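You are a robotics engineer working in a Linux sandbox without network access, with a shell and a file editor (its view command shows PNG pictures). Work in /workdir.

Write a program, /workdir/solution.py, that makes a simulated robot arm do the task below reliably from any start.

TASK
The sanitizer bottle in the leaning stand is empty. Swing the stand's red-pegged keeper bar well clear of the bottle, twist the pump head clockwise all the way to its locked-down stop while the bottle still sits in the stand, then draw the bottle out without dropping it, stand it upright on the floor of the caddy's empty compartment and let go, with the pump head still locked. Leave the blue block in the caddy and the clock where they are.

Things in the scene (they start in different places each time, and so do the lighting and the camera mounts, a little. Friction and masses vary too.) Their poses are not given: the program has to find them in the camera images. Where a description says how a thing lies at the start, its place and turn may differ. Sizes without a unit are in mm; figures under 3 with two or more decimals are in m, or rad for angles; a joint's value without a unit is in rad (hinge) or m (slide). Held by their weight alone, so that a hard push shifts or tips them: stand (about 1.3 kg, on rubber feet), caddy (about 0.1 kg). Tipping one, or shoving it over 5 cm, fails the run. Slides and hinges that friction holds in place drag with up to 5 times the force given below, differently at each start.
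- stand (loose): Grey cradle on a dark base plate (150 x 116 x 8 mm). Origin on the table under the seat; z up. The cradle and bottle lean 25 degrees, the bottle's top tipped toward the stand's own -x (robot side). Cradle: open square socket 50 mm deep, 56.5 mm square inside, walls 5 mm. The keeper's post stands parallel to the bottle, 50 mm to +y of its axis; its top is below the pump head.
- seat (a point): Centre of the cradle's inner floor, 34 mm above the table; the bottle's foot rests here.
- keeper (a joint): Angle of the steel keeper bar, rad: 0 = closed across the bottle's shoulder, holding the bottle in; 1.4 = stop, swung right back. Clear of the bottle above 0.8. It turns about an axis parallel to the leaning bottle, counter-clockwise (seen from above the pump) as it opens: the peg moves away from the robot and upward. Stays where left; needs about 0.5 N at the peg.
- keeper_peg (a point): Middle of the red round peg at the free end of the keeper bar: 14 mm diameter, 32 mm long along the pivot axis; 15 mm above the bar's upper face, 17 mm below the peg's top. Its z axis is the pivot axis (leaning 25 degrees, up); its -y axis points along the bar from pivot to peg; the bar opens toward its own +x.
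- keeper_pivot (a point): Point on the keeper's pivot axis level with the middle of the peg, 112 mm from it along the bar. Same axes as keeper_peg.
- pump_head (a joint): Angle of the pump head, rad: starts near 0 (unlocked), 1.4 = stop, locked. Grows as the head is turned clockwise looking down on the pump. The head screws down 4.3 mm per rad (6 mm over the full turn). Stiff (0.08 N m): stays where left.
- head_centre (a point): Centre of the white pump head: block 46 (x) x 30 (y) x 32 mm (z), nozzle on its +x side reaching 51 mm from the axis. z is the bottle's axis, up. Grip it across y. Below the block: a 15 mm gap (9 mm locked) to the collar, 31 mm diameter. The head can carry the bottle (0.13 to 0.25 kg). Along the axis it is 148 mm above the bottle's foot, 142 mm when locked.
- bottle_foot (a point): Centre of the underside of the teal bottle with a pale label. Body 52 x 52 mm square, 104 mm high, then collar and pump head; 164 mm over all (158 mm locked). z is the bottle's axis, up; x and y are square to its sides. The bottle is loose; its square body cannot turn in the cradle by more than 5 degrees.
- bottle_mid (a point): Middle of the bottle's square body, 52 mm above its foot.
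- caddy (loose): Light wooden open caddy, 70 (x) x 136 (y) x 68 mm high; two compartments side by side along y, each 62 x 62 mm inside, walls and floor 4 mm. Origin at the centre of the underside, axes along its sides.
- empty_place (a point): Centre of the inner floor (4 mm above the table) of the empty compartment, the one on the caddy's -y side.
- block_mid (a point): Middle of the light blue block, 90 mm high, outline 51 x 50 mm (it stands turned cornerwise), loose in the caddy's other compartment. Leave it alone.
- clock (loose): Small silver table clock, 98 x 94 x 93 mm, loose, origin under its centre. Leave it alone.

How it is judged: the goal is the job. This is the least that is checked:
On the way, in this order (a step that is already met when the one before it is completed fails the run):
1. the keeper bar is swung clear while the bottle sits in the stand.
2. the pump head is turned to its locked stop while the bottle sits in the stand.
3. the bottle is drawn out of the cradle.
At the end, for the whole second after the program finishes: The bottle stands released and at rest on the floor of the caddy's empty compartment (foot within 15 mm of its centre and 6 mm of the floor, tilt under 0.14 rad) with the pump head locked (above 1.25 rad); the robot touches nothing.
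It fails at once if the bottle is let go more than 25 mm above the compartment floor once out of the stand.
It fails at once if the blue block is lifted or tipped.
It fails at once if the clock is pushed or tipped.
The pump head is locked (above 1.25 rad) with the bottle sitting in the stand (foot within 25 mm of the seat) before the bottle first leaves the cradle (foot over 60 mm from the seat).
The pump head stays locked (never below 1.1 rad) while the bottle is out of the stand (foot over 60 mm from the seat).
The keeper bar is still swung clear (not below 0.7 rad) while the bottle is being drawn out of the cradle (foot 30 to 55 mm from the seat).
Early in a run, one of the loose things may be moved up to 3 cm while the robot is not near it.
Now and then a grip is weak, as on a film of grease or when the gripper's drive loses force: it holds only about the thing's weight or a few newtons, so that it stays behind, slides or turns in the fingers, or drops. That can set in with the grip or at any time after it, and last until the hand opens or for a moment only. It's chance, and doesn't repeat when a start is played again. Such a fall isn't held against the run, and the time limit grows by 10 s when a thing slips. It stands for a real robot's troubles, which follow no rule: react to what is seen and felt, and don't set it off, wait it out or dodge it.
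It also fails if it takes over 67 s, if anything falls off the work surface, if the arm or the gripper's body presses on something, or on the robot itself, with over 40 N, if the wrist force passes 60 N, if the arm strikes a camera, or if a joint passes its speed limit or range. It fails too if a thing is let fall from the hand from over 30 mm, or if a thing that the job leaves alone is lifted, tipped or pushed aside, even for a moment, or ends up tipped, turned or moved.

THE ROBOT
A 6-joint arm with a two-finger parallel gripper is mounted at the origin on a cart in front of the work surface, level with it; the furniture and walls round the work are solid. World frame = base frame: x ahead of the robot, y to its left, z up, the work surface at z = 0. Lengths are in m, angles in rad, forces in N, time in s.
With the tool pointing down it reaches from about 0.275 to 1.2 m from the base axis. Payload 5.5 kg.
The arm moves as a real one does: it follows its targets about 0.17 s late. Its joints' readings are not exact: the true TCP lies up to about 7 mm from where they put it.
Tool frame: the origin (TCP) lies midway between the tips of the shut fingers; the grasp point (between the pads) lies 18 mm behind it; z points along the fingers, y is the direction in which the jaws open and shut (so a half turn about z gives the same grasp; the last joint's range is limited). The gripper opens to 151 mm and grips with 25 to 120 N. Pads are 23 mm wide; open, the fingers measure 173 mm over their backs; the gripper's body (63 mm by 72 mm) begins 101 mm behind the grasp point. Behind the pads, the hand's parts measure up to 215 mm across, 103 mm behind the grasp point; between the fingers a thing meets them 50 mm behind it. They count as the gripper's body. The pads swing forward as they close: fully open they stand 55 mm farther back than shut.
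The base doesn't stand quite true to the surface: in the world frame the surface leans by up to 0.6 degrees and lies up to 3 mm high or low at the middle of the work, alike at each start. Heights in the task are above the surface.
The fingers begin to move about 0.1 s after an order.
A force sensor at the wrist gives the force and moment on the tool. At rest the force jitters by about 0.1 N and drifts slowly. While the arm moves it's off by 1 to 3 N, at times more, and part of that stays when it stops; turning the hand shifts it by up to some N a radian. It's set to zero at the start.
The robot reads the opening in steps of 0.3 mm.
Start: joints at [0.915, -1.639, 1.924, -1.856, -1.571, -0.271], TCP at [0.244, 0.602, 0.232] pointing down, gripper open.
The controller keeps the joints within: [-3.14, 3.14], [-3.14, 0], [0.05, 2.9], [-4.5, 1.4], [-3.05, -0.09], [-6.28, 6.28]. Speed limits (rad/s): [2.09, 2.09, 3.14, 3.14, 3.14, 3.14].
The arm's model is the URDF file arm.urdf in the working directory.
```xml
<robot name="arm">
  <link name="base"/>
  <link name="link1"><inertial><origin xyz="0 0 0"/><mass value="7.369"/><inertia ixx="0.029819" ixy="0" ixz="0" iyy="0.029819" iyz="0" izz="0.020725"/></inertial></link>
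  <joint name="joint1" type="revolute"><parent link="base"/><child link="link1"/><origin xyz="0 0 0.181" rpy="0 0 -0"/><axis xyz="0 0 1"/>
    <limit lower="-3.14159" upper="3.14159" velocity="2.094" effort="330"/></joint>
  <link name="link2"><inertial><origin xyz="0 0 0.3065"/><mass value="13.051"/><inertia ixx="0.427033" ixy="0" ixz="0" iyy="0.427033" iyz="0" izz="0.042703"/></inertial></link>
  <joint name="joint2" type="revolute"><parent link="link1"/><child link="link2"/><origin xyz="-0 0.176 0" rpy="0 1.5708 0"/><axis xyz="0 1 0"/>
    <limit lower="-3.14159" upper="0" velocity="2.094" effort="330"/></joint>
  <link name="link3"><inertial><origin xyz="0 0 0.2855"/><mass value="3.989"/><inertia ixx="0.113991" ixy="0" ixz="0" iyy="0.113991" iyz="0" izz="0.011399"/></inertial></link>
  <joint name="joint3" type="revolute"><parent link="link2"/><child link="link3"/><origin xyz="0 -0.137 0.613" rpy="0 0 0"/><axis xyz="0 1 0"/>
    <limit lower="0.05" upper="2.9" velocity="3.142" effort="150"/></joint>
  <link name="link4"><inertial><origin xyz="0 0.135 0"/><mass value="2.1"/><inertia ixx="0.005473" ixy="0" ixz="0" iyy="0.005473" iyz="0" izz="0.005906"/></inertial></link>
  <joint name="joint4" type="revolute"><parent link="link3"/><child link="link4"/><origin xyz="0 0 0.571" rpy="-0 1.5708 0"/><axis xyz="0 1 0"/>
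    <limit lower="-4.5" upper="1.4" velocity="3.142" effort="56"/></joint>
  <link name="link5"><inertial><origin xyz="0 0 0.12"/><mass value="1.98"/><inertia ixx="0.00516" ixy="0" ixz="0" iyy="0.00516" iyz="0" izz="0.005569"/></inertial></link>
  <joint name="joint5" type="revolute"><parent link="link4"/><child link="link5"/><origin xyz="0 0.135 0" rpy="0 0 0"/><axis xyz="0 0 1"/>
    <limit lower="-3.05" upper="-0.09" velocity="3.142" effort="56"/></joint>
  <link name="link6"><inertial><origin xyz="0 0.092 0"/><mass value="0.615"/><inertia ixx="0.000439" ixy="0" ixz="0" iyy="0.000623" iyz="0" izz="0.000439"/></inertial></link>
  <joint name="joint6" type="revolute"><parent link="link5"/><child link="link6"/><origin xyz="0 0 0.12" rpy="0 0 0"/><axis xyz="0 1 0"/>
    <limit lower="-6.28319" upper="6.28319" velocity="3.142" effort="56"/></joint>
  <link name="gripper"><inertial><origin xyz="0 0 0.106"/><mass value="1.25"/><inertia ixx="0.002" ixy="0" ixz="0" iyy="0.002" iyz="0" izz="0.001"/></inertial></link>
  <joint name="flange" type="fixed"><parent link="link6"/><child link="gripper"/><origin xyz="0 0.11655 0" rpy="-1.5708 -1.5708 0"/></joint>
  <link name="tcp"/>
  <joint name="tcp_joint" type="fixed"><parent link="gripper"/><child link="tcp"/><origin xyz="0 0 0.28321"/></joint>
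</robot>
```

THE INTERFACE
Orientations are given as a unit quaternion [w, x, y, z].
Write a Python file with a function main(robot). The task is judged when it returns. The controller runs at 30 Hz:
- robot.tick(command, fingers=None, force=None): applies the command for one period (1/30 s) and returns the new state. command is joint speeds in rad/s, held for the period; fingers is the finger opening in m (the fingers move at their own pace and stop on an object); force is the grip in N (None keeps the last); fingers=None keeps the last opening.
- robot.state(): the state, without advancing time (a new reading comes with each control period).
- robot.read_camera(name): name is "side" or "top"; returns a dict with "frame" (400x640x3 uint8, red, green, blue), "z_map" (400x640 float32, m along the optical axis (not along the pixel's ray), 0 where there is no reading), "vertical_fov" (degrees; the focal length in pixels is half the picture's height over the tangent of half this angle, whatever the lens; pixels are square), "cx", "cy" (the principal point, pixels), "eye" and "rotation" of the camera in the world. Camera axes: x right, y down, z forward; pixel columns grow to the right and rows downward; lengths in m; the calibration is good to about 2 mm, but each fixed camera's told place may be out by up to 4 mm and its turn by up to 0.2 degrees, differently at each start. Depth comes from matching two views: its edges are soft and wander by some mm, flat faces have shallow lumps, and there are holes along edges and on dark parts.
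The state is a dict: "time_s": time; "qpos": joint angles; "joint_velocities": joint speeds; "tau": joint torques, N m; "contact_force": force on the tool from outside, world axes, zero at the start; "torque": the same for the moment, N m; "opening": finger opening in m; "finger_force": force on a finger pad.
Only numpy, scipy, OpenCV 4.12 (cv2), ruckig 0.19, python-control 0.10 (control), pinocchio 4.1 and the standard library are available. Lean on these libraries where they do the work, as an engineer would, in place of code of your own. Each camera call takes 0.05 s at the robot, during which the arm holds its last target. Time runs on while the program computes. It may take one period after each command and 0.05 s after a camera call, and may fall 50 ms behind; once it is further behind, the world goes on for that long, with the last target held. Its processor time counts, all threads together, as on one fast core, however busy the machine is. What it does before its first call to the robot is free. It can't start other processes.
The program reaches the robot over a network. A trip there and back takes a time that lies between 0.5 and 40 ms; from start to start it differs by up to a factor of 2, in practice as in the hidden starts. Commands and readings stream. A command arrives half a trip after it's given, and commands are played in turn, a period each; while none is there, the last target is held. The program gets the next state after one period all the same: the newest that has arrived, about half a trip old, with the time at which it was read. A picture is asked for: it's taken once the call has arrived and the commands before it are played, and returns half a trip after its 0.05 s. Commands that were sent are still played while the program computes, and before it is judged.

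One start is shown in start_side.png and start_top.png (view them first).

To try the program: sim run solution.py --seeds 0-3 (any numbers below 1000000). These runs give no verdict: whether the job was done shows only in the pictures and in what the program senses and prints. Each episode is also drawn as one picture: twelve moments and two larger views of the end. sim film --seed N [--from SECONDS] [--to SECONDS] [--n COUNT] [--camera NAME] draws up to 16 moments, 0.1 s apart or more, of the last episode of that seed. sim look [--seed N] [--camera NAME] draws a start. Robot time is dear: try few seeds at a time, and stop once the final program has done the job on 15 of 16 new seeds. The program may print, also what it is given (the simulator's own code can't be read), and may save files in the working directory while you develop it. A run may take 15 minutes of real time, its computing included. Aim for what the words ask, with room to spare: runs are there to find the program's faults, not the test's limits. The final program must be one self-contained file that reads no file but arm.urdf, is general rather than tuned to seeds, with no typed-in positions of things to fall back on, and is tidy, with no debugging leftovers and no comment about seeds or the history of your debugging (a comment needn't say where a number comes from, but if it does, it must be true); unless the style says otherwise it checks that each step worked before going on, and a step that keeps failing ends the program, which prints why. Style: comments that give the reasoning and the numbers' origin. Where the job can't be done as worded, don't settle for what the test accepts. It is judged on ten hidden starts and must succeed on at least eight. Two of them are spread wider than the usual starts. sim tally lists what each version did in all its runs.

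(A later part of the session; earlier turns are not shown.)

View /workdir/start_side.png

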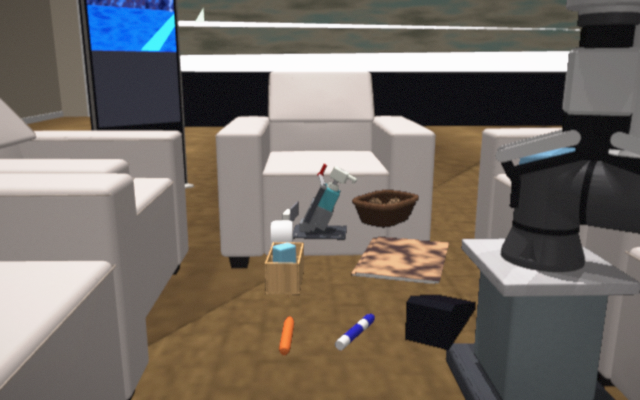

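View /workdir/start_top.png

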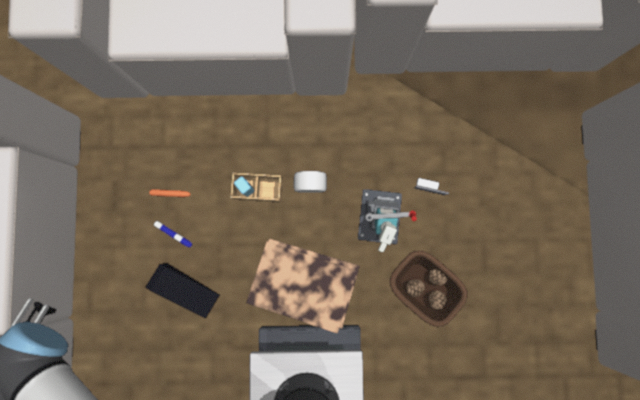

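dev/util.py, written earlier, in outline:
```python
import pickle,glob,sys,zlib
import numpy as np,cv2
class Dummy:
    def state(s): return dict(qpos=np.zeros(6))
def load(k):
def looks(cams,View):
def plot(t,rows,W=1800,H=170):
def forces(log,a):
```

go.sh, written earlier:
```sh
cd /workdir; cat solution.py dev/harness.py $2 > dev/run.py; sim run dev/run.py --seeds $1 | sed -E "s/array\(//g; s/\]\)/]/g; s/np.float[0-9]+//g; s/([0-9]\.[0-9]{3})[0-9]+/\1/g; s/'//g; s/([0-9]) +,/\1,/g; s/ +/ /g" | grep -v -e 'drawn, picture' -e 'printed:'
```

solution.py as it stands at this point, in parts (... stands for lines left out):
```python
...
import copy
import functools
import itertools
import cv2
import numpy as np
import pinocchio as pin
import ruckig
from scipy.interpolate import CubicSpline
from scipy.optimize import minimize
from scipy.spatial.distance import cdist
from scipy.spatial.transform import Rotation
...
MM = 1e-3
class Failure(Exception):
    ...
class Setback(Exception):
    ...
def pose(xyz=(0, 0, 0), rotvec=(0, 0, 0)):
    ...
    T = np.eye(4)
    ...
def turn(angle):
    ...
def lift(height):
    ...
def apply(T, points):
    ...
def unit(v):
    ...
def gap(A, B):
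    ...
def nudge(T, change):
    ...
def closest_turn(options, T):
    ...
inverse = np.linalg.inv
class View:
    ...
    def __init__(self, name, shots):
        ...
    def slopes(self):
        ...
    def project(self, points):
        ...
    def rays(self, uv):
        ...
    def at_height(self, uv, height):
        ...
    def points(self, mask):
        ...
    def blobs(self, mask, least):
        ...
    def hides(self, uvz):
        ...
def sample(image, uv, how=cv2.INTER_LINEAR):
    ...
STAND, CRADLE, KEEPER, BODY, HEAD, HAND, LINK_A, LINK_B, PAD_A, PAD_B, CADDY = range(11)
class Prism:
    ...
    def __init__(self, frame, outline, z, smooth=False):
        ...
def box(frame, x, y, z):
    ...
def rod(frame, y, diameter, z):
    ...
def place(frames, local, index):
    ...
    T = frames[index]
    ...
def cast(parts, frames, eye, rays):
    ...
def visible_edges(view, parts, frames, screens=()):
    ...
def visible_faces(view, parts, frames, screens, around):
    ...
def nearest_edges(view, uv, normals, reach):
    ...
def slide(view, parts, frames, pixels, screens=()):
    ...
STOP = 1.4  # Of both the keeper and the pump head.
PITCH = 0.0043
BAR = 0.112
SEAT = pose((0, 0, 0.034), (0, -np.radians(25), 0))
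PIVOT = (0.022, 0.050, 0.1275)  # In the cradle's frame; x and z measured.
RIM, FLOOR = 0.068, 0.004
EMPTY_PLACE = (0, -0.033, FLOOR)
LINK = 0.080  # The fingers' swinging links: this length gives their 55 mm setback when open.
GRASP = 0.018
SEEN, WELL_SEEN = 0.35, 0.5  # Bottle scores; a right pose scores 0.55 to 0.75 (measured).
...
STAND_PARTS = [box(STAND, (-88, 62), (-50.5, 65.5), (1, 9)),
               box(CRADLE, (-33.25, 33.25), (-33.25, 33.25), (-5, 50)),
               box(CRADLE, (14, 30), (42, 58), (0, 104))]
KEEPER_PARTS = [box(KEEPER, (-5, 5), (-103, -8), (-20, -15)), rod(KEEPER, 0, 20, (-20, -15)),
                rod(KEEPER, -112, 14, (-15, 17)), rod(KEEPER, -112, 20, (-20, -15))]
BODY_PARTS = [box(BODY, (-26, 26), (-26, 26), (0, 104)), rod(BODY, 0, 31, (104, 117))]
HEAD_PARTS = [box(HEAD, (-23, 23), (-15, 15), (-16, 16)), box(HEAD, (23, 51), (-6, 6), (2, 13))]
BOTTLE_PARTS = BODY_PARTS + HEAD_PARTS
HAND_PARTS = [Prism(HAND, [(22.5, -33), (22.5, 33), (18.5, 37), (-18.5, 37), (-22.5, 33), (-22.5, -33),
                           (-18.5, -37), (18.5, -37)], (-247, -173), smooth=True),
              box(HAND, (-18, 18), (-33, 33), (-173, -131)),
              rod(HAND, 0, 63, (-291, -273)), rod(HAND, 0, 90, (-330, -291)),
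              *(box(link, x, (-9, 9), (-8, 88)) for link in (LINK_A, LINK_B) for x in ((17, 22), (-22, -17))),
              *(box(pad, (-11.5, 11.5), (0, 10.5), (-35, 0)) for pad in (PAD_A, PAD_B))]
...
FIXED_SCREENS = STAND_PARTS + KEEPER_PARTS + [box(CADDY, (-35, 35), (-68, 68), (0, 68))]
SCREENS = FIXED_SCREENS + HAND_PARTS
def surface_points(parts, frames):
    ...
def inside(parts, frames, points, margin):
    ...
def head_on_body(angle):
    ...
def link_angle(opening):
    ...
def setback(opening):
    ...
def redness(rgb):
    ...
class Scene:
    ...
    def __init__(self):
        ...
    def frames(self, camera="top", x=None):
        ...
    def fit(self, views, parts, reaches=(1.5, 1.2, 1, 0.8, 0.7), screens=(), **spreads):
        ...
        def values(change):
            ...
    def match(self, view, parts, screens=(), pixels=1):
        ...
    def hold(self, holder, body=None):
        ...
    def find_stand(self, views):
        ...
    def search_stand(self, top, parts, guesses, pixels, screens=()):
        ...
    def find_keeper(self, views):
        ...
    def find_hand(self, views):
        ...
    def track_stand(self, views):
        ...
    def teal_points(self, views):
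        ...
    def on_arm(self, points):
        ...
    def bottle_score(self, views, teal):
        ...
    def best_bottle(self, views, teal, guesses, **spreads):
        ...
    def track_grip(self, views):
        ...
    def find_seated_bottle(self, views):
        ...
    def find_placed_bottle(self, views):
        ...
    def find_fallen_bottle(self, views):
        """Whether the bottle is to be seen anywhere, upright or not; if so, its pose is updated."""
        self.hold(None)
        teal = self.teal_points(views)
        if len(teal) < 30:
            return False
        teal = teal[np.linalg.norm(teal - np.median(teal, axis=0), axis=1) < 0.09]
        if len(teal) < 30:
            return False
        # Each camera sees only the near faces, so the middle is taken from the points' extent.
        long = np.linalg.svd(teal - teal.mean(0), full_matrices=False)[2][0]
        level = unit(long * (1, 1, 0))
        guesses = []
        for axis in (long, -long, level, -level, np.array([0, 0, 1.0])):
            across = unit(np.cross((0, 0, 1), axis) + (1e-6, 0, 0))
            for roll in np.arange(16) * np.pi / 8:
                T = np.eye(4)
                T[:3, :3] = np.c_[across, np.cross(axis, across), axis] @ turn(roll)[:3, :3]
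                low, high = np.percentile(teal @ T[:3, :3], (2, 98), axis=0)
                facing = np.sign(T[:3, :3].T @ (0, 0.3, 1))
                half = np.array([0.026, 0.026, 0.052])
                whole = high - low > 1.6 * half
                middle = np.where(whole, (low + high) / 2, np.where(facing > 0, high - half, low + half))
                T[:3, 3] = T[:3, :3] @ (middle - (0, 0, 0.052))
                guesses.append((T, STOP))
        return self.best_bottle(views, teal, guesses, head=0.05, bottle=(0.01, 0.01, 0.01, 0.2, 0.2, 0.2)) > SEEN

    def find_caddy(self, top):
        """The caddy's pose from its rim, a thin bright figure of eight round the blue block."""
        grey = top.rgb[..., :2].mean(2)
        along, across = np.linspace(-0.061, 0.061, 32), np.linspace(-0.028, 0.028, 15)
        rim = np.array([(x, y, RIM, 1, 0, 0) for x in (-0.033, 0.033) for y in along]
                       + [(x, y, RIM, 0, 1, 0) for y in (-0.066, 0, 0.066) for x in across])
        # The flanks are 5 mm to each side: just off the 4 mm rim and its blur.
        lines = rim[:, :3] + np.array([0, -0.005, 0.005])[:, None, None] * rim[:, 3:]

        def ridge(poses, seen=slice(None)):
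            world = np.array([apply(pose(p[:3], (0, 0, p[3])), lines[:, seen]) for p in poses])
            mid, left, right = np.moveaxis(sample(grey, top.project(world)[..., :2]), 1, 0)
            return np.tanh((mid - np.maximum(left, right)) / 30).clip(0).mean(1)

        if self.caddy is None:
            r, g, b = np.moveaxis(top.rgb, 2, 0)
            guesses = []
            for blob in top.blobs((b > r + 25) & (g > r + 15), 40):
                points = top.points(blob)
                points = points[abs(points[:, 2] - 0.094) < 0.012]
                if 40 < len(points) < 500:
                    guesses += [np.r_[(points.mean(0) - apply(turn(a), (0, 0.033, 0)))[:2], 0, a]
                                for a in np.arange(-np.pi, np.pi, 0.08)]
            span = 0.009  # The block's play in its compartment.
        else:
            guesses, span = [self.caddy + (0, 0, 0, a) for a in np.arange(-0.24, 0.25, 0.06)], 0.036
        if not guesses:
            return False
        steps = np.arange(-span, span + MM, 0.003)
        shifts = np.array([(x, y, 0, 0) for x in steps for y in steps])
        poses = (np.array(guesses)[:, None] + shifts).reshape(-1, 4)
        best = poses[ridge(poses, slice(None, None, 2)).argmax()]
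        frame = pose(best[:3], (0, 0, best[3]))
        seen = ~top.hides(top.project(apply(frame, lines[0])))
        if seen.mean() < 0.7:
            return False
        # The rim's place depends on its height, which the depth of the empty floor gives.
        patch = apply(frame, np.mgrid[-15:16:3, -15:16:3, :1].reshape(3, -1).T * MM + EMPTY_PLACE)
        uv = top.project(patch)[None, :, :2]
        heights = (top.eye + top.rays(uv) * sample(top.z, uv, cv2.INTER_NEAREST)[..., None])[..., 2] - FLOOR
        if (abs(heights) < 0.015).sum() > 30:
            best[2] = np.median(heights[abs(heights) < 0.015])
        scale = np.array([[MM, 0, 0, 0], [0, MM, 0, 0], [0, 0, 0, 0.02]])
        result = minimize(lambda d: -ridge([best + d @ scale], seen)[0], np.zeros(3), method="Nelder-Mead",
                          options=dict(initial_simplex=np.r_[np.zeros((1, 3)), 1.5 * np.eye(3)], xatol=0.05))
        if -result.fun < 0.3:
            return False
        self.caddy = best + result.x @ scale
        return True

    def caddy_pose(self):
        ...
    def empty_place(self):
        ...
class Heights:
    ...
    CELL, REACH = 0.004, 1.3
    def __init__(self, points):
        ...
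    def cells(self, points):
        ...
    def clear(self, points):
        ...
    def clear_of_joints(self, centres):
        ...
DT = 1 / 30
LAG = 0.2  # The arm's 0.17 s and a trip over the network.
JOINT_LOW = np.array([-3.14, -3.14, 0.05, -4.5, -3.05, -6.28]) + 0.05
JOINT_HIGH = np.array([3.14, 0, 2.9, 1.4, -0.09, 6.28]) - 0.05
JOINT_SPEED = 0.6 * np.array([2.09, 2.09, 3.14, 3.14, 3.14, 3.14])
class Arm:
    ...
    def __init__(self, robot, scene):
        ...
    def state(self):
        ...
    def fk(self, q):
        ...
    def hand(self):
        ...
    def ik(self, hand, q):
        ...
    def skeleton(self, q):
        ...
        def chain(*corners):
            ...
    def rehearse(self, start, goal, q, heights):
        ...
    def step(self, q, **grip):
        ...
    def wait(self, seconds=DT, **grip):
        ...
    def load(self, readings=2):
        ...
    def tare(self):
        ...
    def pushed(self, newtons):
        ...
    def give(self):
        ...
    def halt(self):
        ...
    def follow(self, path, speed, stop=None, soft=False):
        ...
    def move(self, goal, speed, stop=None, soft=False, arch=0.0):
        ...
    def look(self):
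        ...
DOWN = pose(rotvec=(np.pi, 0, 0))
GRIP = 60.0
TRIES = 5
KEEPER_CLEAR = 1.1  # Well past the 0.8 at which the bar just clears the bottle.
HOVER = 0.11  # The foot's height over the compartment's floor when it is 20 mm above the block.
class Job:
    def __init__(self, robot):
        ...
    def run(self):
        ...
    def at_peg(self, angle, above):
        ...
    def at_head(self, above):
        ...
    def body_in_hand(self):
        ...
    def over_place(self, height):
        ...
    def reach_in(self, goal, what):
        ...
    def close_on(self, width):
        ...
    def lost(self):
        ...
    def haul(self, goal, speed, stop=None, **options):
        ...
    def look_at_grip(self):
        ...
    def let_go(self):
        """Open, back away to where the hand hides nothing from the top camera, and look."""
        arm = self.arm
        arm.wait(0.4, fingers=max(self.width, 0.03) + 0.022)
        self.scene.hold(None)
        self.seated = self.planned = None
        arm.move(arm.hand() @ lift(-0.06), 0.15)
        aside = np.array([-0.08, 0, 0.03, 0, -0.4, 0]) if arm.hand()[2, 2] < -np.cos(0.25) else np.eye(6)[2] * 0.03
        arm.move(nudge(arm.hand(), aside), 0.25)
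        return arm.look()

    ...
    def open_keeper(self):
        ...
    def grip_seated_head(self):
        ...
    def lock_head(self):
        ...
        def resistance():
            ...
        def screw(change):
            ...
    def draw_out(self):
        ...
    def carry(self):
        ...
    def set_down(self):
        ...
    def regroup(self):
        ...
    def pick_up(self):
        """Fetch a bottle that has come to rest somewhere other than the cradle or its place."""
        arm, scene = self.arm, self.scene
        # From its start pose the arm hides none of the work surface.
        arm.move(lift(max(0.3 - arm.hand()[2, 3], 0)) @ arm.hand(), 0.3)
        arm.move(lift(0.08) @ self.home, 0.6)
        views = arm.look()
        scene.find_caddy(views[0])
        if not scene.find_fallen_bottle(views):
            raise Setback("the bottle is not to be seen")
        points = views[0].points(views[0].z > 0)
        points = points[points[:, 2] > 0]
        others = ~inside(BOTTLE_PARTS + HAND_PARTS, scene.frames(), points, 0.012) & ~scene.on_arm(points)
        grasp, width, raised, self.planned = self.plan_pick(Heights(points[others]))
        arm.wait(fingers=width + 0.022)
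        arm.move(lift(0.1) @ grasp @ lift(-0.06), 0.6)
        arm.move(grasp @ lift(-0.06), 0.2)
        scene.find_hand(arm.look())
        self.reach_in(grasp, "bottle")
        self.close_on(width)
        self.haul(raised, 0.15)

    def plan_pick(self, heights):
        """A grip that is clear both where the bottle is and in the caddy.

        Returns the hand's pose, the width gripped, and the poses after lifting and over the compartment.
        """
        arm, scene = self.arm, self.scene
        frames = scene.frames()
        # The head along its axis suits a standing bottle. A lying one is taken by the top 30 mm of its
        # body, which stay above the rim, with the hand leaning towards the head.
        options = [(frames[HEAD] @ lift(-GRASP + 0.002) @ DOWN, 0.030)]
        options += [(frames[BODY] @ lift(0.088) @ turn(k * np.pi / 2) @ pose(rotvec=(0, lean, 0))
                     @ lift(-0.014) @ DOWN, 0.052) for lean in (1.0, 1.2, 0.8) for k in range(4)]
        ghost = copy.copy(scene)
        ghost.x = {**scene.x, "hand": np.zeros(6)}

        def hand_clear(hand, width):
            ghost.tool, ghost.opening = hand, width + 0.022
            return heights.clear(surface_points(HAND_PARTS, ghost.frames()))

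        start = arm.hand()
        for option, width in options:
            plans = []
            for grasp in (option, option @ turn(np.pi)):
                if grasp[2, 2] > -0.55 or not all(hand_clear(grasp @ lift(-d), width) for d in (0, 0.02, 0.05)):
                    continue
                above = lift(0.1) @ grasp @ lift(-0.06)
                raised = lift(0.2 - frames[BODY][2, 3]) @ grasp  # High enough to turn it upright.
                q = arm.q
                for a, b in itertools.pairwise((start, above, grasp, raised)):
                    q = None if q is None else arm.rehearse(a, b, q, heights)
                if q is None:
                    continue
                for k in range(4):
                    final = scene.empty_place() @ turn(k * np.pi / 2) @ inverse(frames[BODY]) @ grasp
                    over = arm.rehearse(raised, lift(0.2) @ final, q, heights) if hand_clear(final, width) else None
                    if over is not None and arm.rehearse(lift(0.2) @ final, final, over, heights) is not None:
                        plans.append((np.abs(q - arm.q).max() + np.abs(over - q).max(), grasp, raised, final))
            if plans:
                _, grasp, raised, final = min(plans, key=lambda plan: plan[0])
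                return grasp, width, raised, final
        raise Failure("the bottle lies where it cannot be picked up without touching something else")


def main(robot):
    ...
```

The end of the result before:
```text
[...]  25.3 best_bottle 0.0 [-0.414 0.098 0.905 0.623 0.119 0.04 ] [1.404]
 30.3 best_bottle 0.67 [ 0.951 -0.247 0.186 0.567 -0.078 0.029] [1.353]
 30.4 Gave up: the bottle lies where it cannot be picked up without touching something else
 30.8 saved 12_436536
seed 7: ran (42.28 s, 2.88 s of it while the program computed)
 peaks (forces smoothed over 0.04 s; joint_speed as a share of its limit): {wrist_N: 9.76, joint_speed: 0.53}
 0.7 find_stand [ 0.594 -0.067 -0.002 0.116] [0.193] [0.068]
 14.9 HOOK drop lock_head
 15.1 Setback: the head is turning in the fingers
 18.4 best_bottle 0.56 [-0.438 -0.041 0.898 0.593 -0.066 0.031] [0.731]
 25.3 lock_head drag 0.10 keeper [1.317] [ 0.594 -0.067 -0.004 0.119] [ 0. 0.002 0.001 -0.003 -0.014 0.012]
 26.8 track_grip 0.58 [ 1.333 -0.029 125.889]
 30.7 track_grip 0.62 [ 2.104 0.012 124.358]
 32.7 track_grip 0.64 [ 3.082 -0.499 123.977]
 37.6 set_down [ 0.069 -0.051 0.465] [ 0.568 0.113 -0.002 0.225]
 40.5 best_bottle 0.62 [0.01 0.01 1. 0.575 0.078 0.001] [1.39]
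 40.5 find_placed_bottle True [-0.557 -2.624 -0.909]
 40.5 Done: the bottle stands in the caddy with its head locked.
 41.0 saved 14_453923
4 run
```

```bash
cd /workdir; cat > dev/t8.py <<'E'
import sys;sys.path.insert(0,'.')
import solution as lib,time
from solution import *
from util import *
np.set_printoptions(precision=3,suppress=True,linewidth=200)
class Rb:
    def __init__(s,st): s.st=st
    def state(s): return s.st
rows=[]
for k in sys.argv[1:]:
    k,_,j=k.partition(':');L=looks(load(k)[1],View);V,s=L[int(j or -1)];job=Job(Rb(s));sc,a=job.scene,job.arm
    sc.find_stand(L[0][0]);sc.find_caddy(L[0][0][0]);sc.x['keeper'][0]=1.3;sc.x['head'][0]=STOP
    sc.tool=a.fk(s['qpos']);sc.opening=s['opening'];sc.links=np.concatenate(a.skeleton(s['qpos'])[:3])[::2]
    print(sc.find_caddy(V[0]),sc.find_fallen_bottle(V),sc.frames()[BODY][:3])
    points = V[0].points(V[0].z > 0);points = points[points[:, 2] > 0]
    others = ~inside(BOTTLE_PARTS + HAND_PARTS, sc.frames(), points, 0.012) & ~sc.on_arm(points)
    H=Heights(points[others])
    def tr(o,n):
        f=getattr(o,n)
        def g(*x):
            r=f(*x);print(n[-1]+str(int(r is not None and r is not False and r is not np.False_)),end=' ');return r
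        setattr(o,n,g)
    tr(H,'clear');tr(a,'rehearse');t=time.process_time()
    try: print(job.plan_pick(H)[::3])
    except Failure as e: print(e)
    print(time.process_time()-t)
    hm=cv2.applyColorMap(np.uint8(np.clip(H.map[325+20:325+260,325-120:325+120][::-1,::-1]/.25,0,1)*255),cv2.COLORMAP_TURBO)
    rows.append(np.hstack([draw(lib,v,sc,BOTTLE_PARTS,apply(sc.frames()[BODY],(0,0,.09)),h,600,True) for v,h in zip(V,(80,100))]+[cv2.resize(hm,(600,600))]))
cv2.imwrite('dev/z.png',np.vstack(rows))
E
OMP_NUM_THREADS=1 python dev/t8.py 12_427876 12_436536
```

View /workdir/dev/z.png

```text
True True [[ 0.004  0.471 -0.882  0.445]
 [-0.014  0.882  0.471  0.149]
 [ 1.     0.01   0.01   0.024]]
r1 r1 r1 e0 r1 r1 r1 e0 r0 r0 r0 r0 the bottle lies where it cannot be picked up without touching something else
0.004293143000000166
True True [[-0.18  -0.246  0.952  0.567]
 [ 0.05  -0.969 -0.241 -0.078]
 [ 0.982  0.004  0.187  0.029]]
r0 r0 r0 r0 r0 r0 the bottle lies where it cannot be picked up without touching something else
0.0016008219999998907
```

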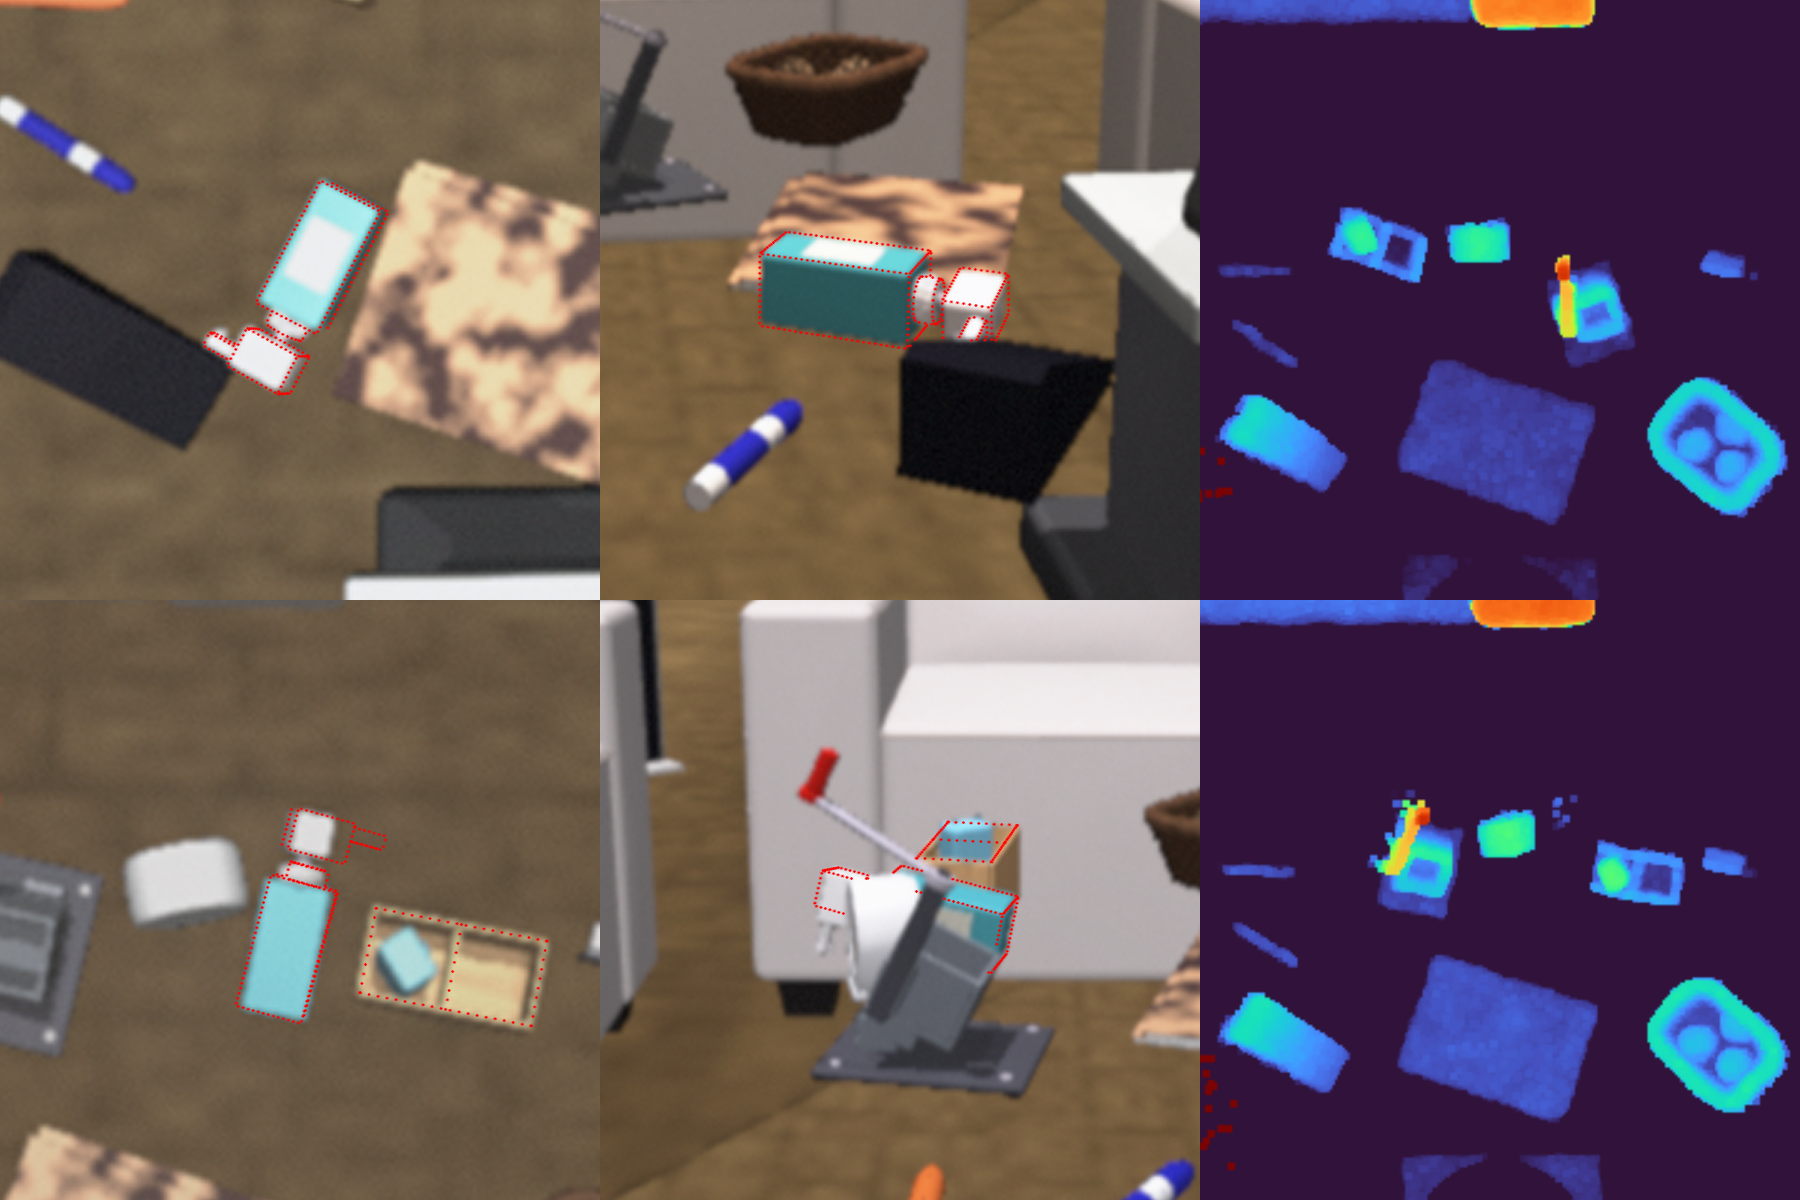

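```bash
cd /workdir; python - <<'E'
s=open('solution.py').read()
s=s.replace('''        return self.best_bottle(views, teal, guesses, head=0.05, bottle=(0.01, 0.01, 0.01, 0.2, 0.2, 0.2)) > SEEN
''','''        self.best_bottle(views, teal, guesses, bottle=(0.01, 0.01, 0.01, 0.2, 0.2, 0.2))
        # The square body looks alike every quarter turn; only the nozzle tells them apart.
        guesses = [(self.frames()[BODY] @ turn(k * np.pi / 2), STOP) for k in range(4)]
        return self.best_bottle(views, teal, guesses, head=0.05, bottle=(0.003,) * 3 + (0.05,) * 3) > SEEN

    def other_things(self, top):
        """The heights of everything but the bottle and the robot."""
        above = top.z > 0
        above[above] = top.points(above)[:, 2] > 0
        points, frames = top.points(above), self.frames()
        ours = np.zeros(above.shape, np.uint8)
        ours[above] = self.on_arm(points) | inside(HAND_PARTS, frames, points, 0.03)
        ours = cv2.dilate(ours, np.ones((11, 11), np.uint8))  # Depth smears for some pixels past an edge.
        points = top.points(above & (ours == 0))
        return Heights(points[~inside(BOTTLE_PARTS, frames, points, 0.01)])
''')
a=s.index("        points = views[0].points(views[0].z > 0)");b=s.index("        arm.wait(fingers=width + 0.022)")
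s=s[:a]+"        grasp, width, raised, self.planned = self.plan_pick(scene.other_things(views[0]))\n"+s[b:]
s=s.replace("width + 0.022","width + SLACK").replace("0.03) + 0.022","0.03) + SLACK").replace("TRIES = 5\n","SLACK = 0.018  # The fingers' extra opening round a thing: 9 mm a side, as the model is good to 3.\nTRIES = 5\n")
s=s.replace("""@ lift(-0.014) @ DOWN, 0.052) for lean in (1.0, 1.2, 0.8) for k in range(4)]""","""@ lift(-depth) @ DOWN, 0.052)
                    for depth in (0.014, 0.005) for lean in (1.0, 1.2, 0.8, 1.35) for k in range(4)]""")
open('solution.py','w').write(s)
s=open('dev/t8.py').read()
a=s.index("    points = V[0]");b=s.index("    def tr")
s=s[:a]+"    H=sc.other_things(V[0])\n"+s[b:]
open('dev/t8.py','w').write(s)
E
OMP_NUM_THREADS=1 python dev/t8.py 12_427876 12_436536
```

```text
True True [[ 0.012  0.471 -0.882  0.445]
 [-0.006  0.882  0.471  0.149]
 [ 1.    -0.     0.013  0.024]]
r1 r1 r1 e1 e1 e1 r0 r1 e1 e1 r0 r1 e1 e0 r1 r1 r1 e1 e1 e1 r0 r1 e1 e1 r0 r1 e1 e0 (array([[ 0.748, -0.471,  0.467,  0.374],
       [-0.4  , -0.882, -0.249,  0.187],
       [ 0.529,  0.   , -0.849,  0.013],
       [ 0.   ,  0.   ,  0.   ,  1.   ]]), array([[ 0.171,  0.949, -0.266,  0.635],
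       [ 0.513, -0.316, -0.798,  0.149],
       [-0.841,  0.   , -0.54 ,  0.081],
       [ 0.   ,  0.   ,  0.   ,  1.   ]]))
0.04514921400000005
True True [[-0.178  0.174  0.969  0.566]
 [-0.984 -0.025 -0.176 -0.08 ]
 [-0.007 -0.985  0.175  0.03 ]]
r0 r0 r0 r0 r0 r0 r0 r0 r0 r0 r0 r0 r0 r0 r0 r0 the bottle lies where it cannot be picked up without touching something else
0.003409931999999838
```

```bash
cd /workdir; (cat dev/hook.py; echo "PLAN={427876:('carry',2.0),424184:('set_down',1.6),426724:('carry',2.2),436822:('carry',2.2)}") > dev/h.py; bash dev/go.sh 2,5,8,9 dev/h.py
```

```text
seed 2: ran (33.82 s, 2.92 s of it while the program computed)
 peaks (forces smoothed over 0.04 s; joint_speed as a share of its limit): {wrist_N: 10.46, joint_speed: 0.54}
 0.7 find_stand [ 0.529 0.191 0.002 -0.18 ] [0.046] [0.109]
 17.4 lock_head drag 0.10 keeper [1.291] [ 0.53 0.191 0.002 -0.172] [ 0. 0.001 -0. 0.005 -0.009 -0.037]
 18.9 track_grip 0.63 [ 1.778 -0.428 126.744]
 22.5 HOOK drop carry
 23.1 Setback: the bottle slipped out of the fingers
 25.7 best_bottle 0.0 [ 0.009 0. 1. 0.535 -0.296 0.005] [1.412]
 25.7 find_placed_bottle False [-0.545 2.23 0.483]
 26.0 best_bottle 0.0 [-0.421 0.061 0.905 0.53 0.191 0.036] [1.366]
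 31.9 best_bottle 0.73 [ 0.658 0.753 0.022 0.537 -0.057 0.025] [1.4]
 32.1 best_bottle 0.72 [ 0.667 0.745 0.017 0.536 -0.057 0.026] [1.395]
 32.1 Gave up: the bottle lies where it cannot be picked up without touching something else
 32.5 saved 16_436822
seed 5: ran (52.71 s, 3.71 s of it while the program computed)
 peaks (forces smoothed over 0.04 s; joint_speed as a share of its limit): {wrist_N: 15.7, joint_speed: 0.53}
 0.7 find_stand [ 0.553 -0.147 -0.002 0.31 ] [0.008] [0.134]
 18.6 lock_head drag 0.10 keeper [1.334] [ 0.553 -0.147 -0.003 0.301] [ 0.001 -0. 0.001 0.016 -0.013 -0.007]
 20.1 track_grip 0.51 [ 4.516 0.199 126.193]
 23.5 HOOK drop carry
 24.1 Setback: the bottle slipped out of the fingers
 26.8 best_bottle 0.0 [ 0.011 -0.024 1. 0.637 0.16 0.002] [1.458]
 26.8 find_placed_bottle False [-2.75 -0.525 2.369]
 27.1 best_bottle 0.0 [-0.401 -0.109 0.91 0.553 -0.146 0.031] [1.403]
 30.7 best_bottle 0.73 [-0.532 0.847 -0.014 0.426 0.14 0.03 ] [1.4]
 30.9 best_bottle 0.73 [-0.537 0.844 -0.015 0.427 0.14 0.03 ] [1.403]
 31.0 plan_pick [ 0.125 -0.576 -0.808 0.381 0.206 0.018] 0.052 [-0.264 -0.799 -0.54 ]
 41.6 track_grip 0.67 [-73.496 1.04 33.196]
 43.4 track_grip 0.67 [-72.765 1.842 32.878]
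 48.3 set_down [-0.043 -0.065 0.218] [ 0.649 0.191 -0.003 -0.32 ]
 50.8 best_bottle 0.65 [-0.016 -0.033 0.999 0.64 0.164 0.001] [1.418]
 50.8 find_placed_bottle True [ 1.051 3.914 -0.778]
 50.8 Done: the bottle stands in the caddy with its head locked.
 51.4 saved 18_427876
seed 8: ran (55.74 s, 4.44 s of it while the program computed)
 peaks (forces smoothed over 0.04 s; joint_speed as a share of its limit): {wrist_N: 15.27, joint_speed: 0.54}
 0.7 find_stand [ 0.642 0.079 -0.001 -0.236] [0.133] [0.198]
 16.9 lock_head drag 0.09 keeper [1.299] [ 0.642 0.08 -0.001 -0.234] [-0. 0. 0.001 0.006 -0.004 -0.019]
 18.4 track_grip 0.62 [ 2.215 -0.705 125.588]
 21.9 HOOK drop carry
 23.2 best_bottle 0.0 [-0.319 -0.514 0.796 0.587 -0.088 0.205] [1.4]
 23.3 track_grip 0.0 [ 71.062 5.15 106.833]
 23.3 Setback: the bottle in the hand cannot be made out
 23.6 Setback: the bottle slipped out of the fingers
 26.2 best_bottle 0.0 [-0.002 0.037 0.999 0.653 -0.155 0.005] [1.407]
 26.2 find_placed_bottle False [-0.206 -0.161 2.146]
 26.5 best_bottle 0.0 [-0.436 0.094 0.895 0.642 0.08 0.032] [1.443]
 31.0 best_bottle 0.79 [-0.354 -0.935 0.003 0.536 -0.308 0.025] [1.4]
 31.2 best_bottle 0.79 [-0.354 -0.935 0.004 0.536 -0.308 0.025] [1.404]
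 31.4 plan_pick [ 0.184 0.504 -0.844 0.508 -0.383 0.013] 0.052 [ 0.079 0.838 -0.54 ]
 44.4 track_grip 0.64 [-72.382 0.127 34.816]
 46.2 track_grip 0.7 [-70.658 0.078 34.034]
 51.3 set_down [ 0.011 0.013 -1.509] [ 0.657 -0.122 -0.001 -0.085]
 53.8 best_bottle 0.56 [-0.004 -0.01 1. 0.654 -0.154 0.002] [1.403]
 53.8 find_placed_bottle True [-0.154 0.698 -1.369]
 53.8 Done: the bottle stands in the caddy with its head locked.
 54.4 saved 19_426724
seed 9: ran (30.78 s, 2.55 s of it while the program computed)
 peaks (forces smoothed over 0.04 s; joint_speed as a share of its limit): {wrist_N: 5.19, joint_speed: 0.53}
 0.7 find_stand [ 0.571 -0.103 -0. 0.019] [0.15] [0.059]
 18.0 lock_head drag 0.09 keeper [1.308] [ 0.571 -0.102 -0.001 0.02 ] [ 0.001 -0.001 0.001 -0.011 -0.012 0.007]
 19.4 track_grip 0.57 [ 0.963 -0.43 126.41 ]
 23.6 track_grip 0.63 [ 3.988 -0.518 125.142]
 24.8 HOOK drop set_down
 25.9 best_bottle 0.33 [-0.02 -0.024 1. 0.645 0.093 0.084] [1.4]
 26.0 track_grip 0.34 [ 5.996 -0.527 155.435]
 26.0 Setback: the bottle in the hand cannot be made out
 26.1 Setback: the bottle slipped out of the fingers
 29.1 best_bottle 0.63 [ 0.018 -0.004 1. 0.642 0.092 0.002] [1.402]
 29.1 find_placed_bottle True [-1.606 -0.73 -2.62 ]
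 29.1 Done: the bottle stands in the caddy with its head locked.
 29.5 saved 17_424184
4 run
```

```bash
cd /workdir; OMP_NUM_THREADS=1 python dev/t8.py 16_436822; sim film --seed 8 --from 30 --to 54 --n 16 --camera side
```

View /workdir/dev/z.png

```text
True True [[-0.044 -0.745  0.665  0.536]
 [ 0.064  0.662  0.747 -0.057]
 [-0.997  0.076  0.019  0.026]]
r0 r0 r0 r0 r0 r0 r0 r0 r0 r0 r0 r0 r0 r0 r0 r0 the bottle lies where it cannot be picked up without touching something else
0.003720763000000016
picture: /workdir/pics/part_0_8.png
```

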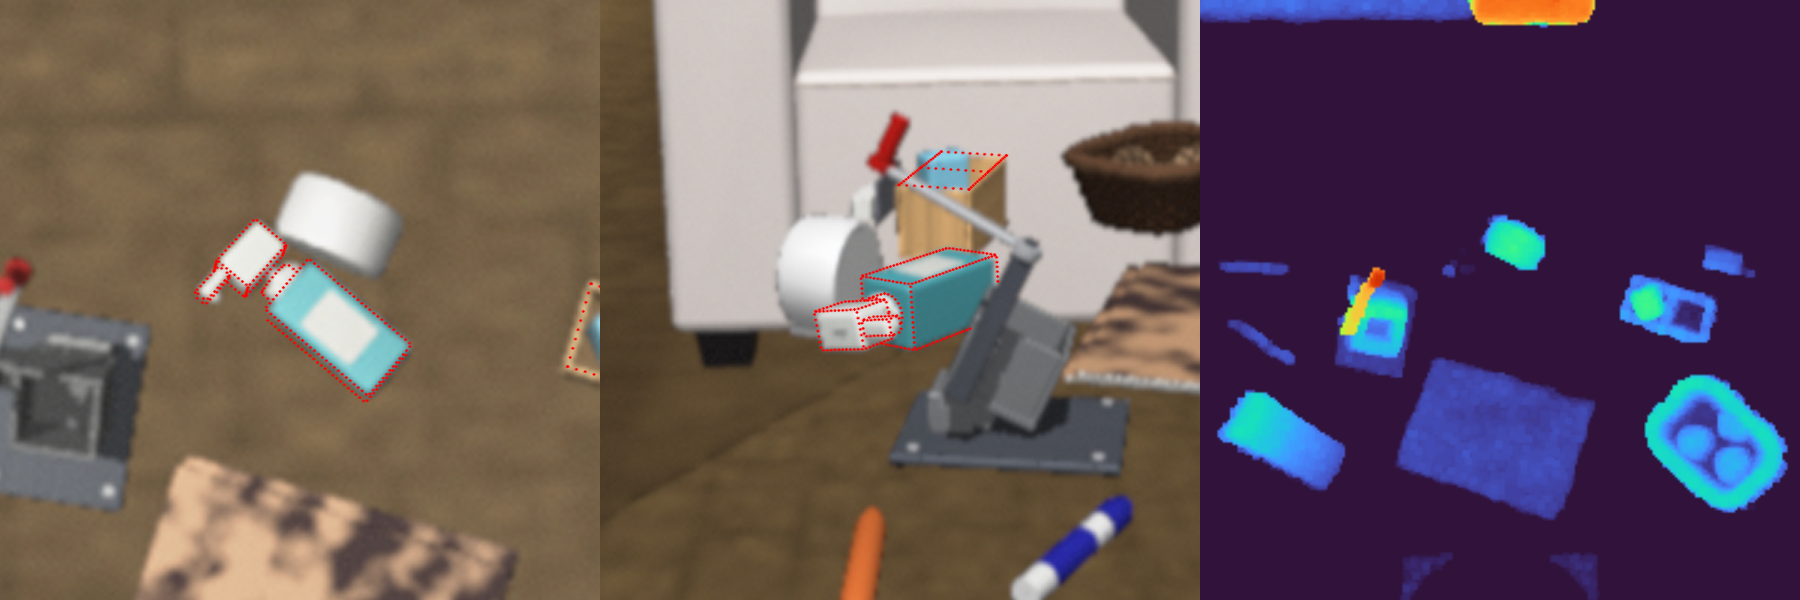

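View /workdir/pics/part_0_8.png

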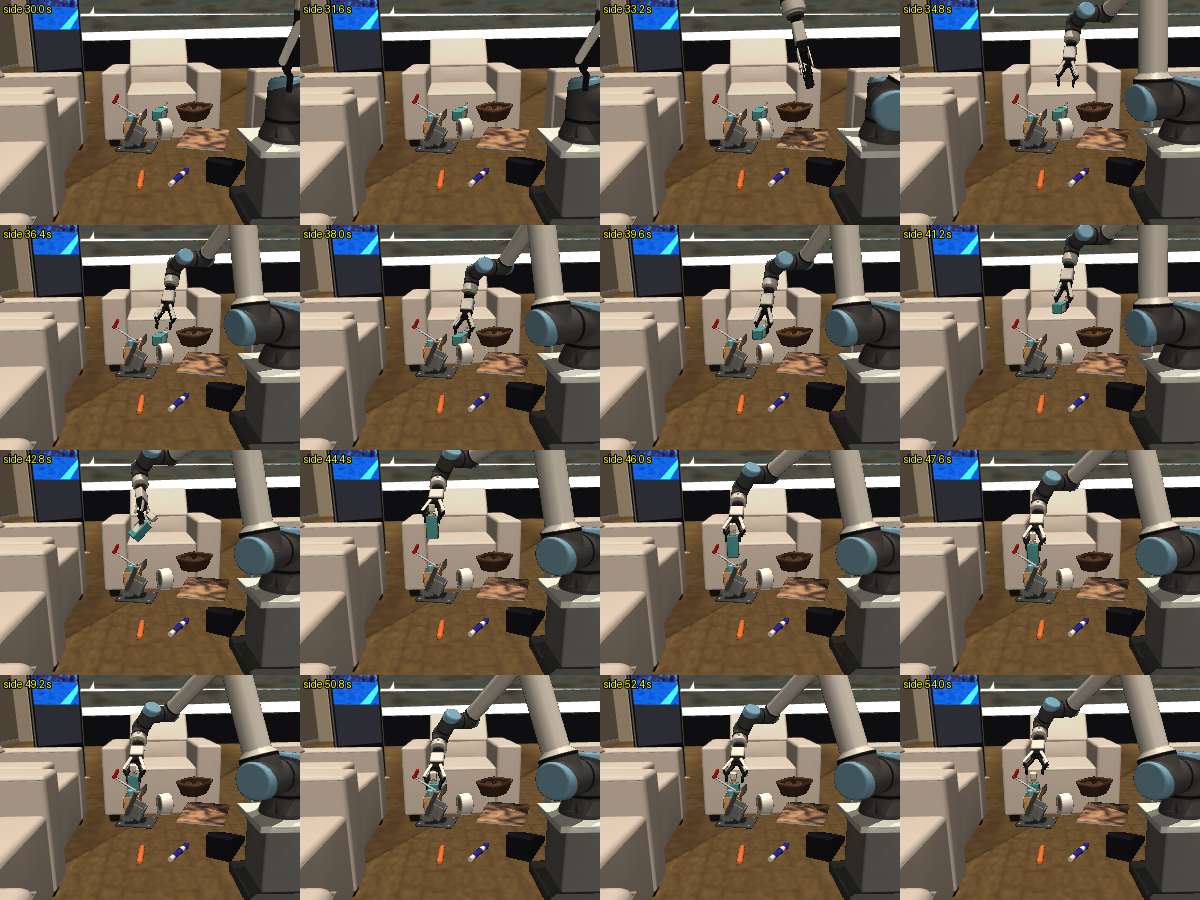

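```bash
cd /workdir; cat > dev/t9.py <<'E'
import sys;sys.path.insert(0,'.')
from solution import *
from util import *
np.set_printoptions(precision=1,suppress=True,linewidth=200)
rng=np.random.default_rng(0)
for i in range(12):
    o,s=pickle.load(open(f'data/c{i}.pkl','rb'));out=[]
    for gain,haze,tint in ((1,0,1),(.6,0,1),(1.3,0,1),(.8,25,1),(1,0,(1.1,1,.88)),(1,0,(.9,1,1.1))):
        V=[View(n,[a[n] for a in o[:2]]) for n in('top','side')]
        for v in V: v.rgb=np.clip(v.rgb*gain*np.float32(tint)+haze,0,255).astype('float32')
        sc=Scene()
        try: sc.find_stand(V)
        except Exception as e: out.append(str(e)[:12]);continue
        ok=sc.find_caddy(V[0])
        if not ok: out.append('nocaddy');continue
        x=np.r_[sc.x['stand'][:2],sc.caddy[:2],sc.x['keeper']/10]*1000
        if gain==1 and tint==1: x0=x;out.append('red %.2f n%d'%(redness(V[0].rgb).max(),(redness(V[0].rgb)>.1).sum()))
        out.append('%.1f/%.2f'%(abs(x-x0).max(),sc.bottle_score(V,sc.teal_points(V))))
    print(i,out)
for k in '8_427876 6_436536 6_453889 9_453923 10_426724 11_424184 2_449895 3_452126 5_436822'.split():
    L=looks(load(k)[1],View);out=[]
    for n in range(5):
        sc=Scene();a=Arm(Dummy(),sc);sc.find_stand(L[0][0]);sc.find_caddy(L[0][0][0])
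        if n:
            t=rng.uniform(0,7);d=np.r_[.03*np.cos(t),.03*np.sin(t),0,rng.uniform(-.2,.2)];sc.x['stand']+=d;sc.caddy+=d
        V,s=L[1];sc.tool=a.fk(s['qpos']);sc.opening=s['opening'];sc.find_hand(V);sc.track_stand(V);ok=sc.find_caddy(L[2][0][0])
        x=np.r_[sc.x['stand'][:2],sc.caddy[:2],sc.x['keeper']/10,sc.x['head']/20]*1000
        if not n:x0=x
        out.append('%.1f%s'%(abs(x-x0).max(),'' if ok else '!'))
    print(k,out)
E
OMP_NUM_THREADS=1 python dev/t9.py
cat > dev/t10.py <<'E'
import sys;sys.path.insert(0,'.')
from solution import *
class Rb:
    def __init__(s): s.q=np.array([0.915,-1.639,1.924,-1.856,-1.571,-0.271]);s.Q=[]
    def state(s): return dict(qpos=s.q,contact_force=np.zeros(3),torque=np.zeros(3),opening=.029,finger_force=60,time_s=len(s.Q)/30)
    def tick(s,v,**k): s.q=s.q+v/30;s.Q.append(s.q);return s.state()
rng=np.random.default_rng(0);bad=0
for n in range(300):
    sg=rng.choice([-1,1]);st=np.r_[rng.uniform(.45,.72),sg*rng.uniform(.02,.32),0,rng.uniform(-.7,.7)];cd=np.r_[rng.uniform(.45,.72),-sg*rng.uniform(.03,.32),0,rng.uniform(-.6,.6)]
    r=Rb();j=Job(r);sc,a=j.scene,j.arm;sc.x['stand']=st;sc.caddy=cd;stage='peg';a.look=lambda:[0];j.look_at_grip=a.look;sc.find_hand=sc.track_stand=sc.find_caddy=lambda v:0
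    try:
        j.open_keeper();sc.x['keeper'][0]=1.3;stage='head';j.grip_seated_head();a.move(a.hand()@turn(1.4),.1);sc.x['head'][0]=1.4;stage='draw';j.draw_out();stage='carry';j.carry();stage='set';a.move(j.over_place(HOVER),.15);a.move(j.over_place(0),.1);stage='go';j.let_go();e=''
    except Failure as x: e=stage
    S=[a.skeleton(q) for q in r.Q[::10]];d1=min(cdist(s[0],np.r_[s[2],s[3]]).min() for s in S);d2=min(cdist(s[1],s[3]).min() for s in S)
    if e or d1<.2 or d2<.13: bad+=1;print(st.round(2),cd.round(2),e,round(d1,3),round(d2,3))
print(bad)
E
OMP_NUM_THREADS=1 python dev/t10.py
```

```text
0
Traceback (most recent call last):
  File "/workdir/dev/t9.py", line 14, in <module>
    ok=sc.find_caddy(V[0])
  File "/workdir/solution.py", line 650, in find_caddy
    best = poses[ridge(poses, slice(None, None, 2)).argmax()]
                 ~~~~~^^^^^^^^^^^^^^^^^^^^^^^^^^^^^
  File "/workdir/solution.py", line 630, in ridge
    mid, left, right = np.moveaxis(sample(grey, top.project(world)[..., :2]), 1, 0)
                                   ~~~~~~^^^^^^^^^^^^^^^^^^^^^^^^^^^^^^^^^^^
  File "/workdir/solution.py", line 138, in sample
    out = cv2.remap(image, flat, None, how, borderMode=cv2.BORDER_REPLICATE)
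cv2.error: OpenCV(4.12.0) /io/opencv/modules/imgproc/src/imgwarp.cpp:1713: error: (-215:Assertion failed) dst.cols < SHRT_MAX && dst.rows < SHRT_MAX && src.cols < SHRT_MAX && src.rows < SHRT_MAX in function 'remap'
```

```bash
cd /workdir; python - <<'E'
s=open('solution.py').read()
s=s.replace('''        def ridge(poses, seen=slice(None)):
            world = np.array([apply(pose(p[:3], (0, 0, p[3])), lines[:, seen]) for p in poses])
''','''        def ridge(p, seen, shifts=np.zeros((1, 3))):
            """How much brighter than its flanks the rim is (0 to 1), for each shift of pose p."""
            world = apply(pose(p[:3], (0, 0, p[3])), lines[:, seen]) + shifts[:, None, None]
''')
s=s.replace('''        shifts = np.array([(x, y, 0, 0) for x in steps for y in steps])
        poses = (np.array(guesses)[:, None] + shifts).reshape(-1, 4)
        best = poses[ridge(poses, slice(None, None, 2)).argmax()]
''','''        grid = np.array([(x, y, 0) for x in steps for y in steps])
        scores = np.array([ridge(guess, slice(None, None, 2), grid) for guess in guesses])
        i, k = np.unravel_index(scores.argmax(), scores.shape)
        best = guesses[i] + np.r_[grid[k], 0]
''')
s=s.replace("ridge([best + d @ scale], seen)","ridge(best + d @ scale, seen)")
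open('solution.py','w').write(s)
E
OMP_NUM_THREADS=1 python dev/t9.py; wc -l solution.py
```

```text
0 ['red 0.40 n42', '0.0/0.50', '0.6/0.39', '0.7/0.49', '0.5/0.47', 'nocaddy', '0.1/0.47']
1 ['red 0.40 n51', '0.0/0.59', '0.4/0.48', '0.4/0.60', '0.4/0.55', 'nocaddy', '0.1/0.58']
2 ['red 0.38 n52', '0.0/0.66', '0.3/0.57', '0.2/0.67', '0.2/0.63', 'nocaddy', '0.1/0.63']
3 ['red 0.40 n39', '0.0/0.62', '0.2/0.51', '0.1/0.64', '0.2/0.58', 'nocaddy', '0.1/0.59']
4 ['red 0.40 n58', '0.0/0.65', 'nocaddy', 'nocaddy', '0.2/0.61', 'nocaddy', '0.1/0.63']
5 ['red 0.41 n45', '0.0/0.55', '0.2/0.46', 'nocaddy', '0.1/0.53', 'nocaddy', '0.1/0.52']
6 ['red 0.35 n43', '0.0/0.64', '0.2/0.54', '0.1/0.63', '0.2/0.61', 'nocaddy', '0.6/0.64']
7 ['red 0.40 n48', '0.0/0.62', '0.2/0.53', '0.2/0.64', '0.1/0.59', 'nocaddy', '0.1/0.57']
8 ['red 0.39 n44', '0.0/0.68', '0.4/0.58', 'nocaddy', '0.1/0.64', 'nocaddy', '0.4/0.66']
9 ['red 0.39 n40', '0.0/0.59', '0.9/0.49', 'nocaddy', '0.4/0.56', 'nocaddy', '0.3/0.55']
10 ['red 0.31 n41', '0.0/0.61', '0.1/0.48', '0.1/0.61', 'the stand, w', 'nocaddy', '0.1/0.60']
11 ['red 0.39 n57', '0.0/0.63', '0.3/0.52', '0.5/0.62', '0.2/0.60', '0.3/0.64', '0.2/0.64']
8_427876 ['0.0', '0.2', '0.1', '0.8', '0.4']
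6_436536 ['0.0', '1.9', '0.6', '0.1', '0.5']
6_453889 ['0.0', '0.7', '0.8', '0.5', '0.9']
9_453923 ['0.0', '0.1', '0.1', '0.4', '0.4']
10_426724 ['0.0', '0.5', '52.8', '57.8', '0.9']
11_424184 ['0.0', '1.0', '0.4', '0.9', '2.5']
2_449895 ['0.0', '0.1', '0.5', '0.3', '1.9']
3_452126 ['0.0', '0.4', '0.3', '0.1', '0.5']
5_436822 ['0.0', '0.4', '0.9', '0.5', '0.7']
1208 solution.py
```

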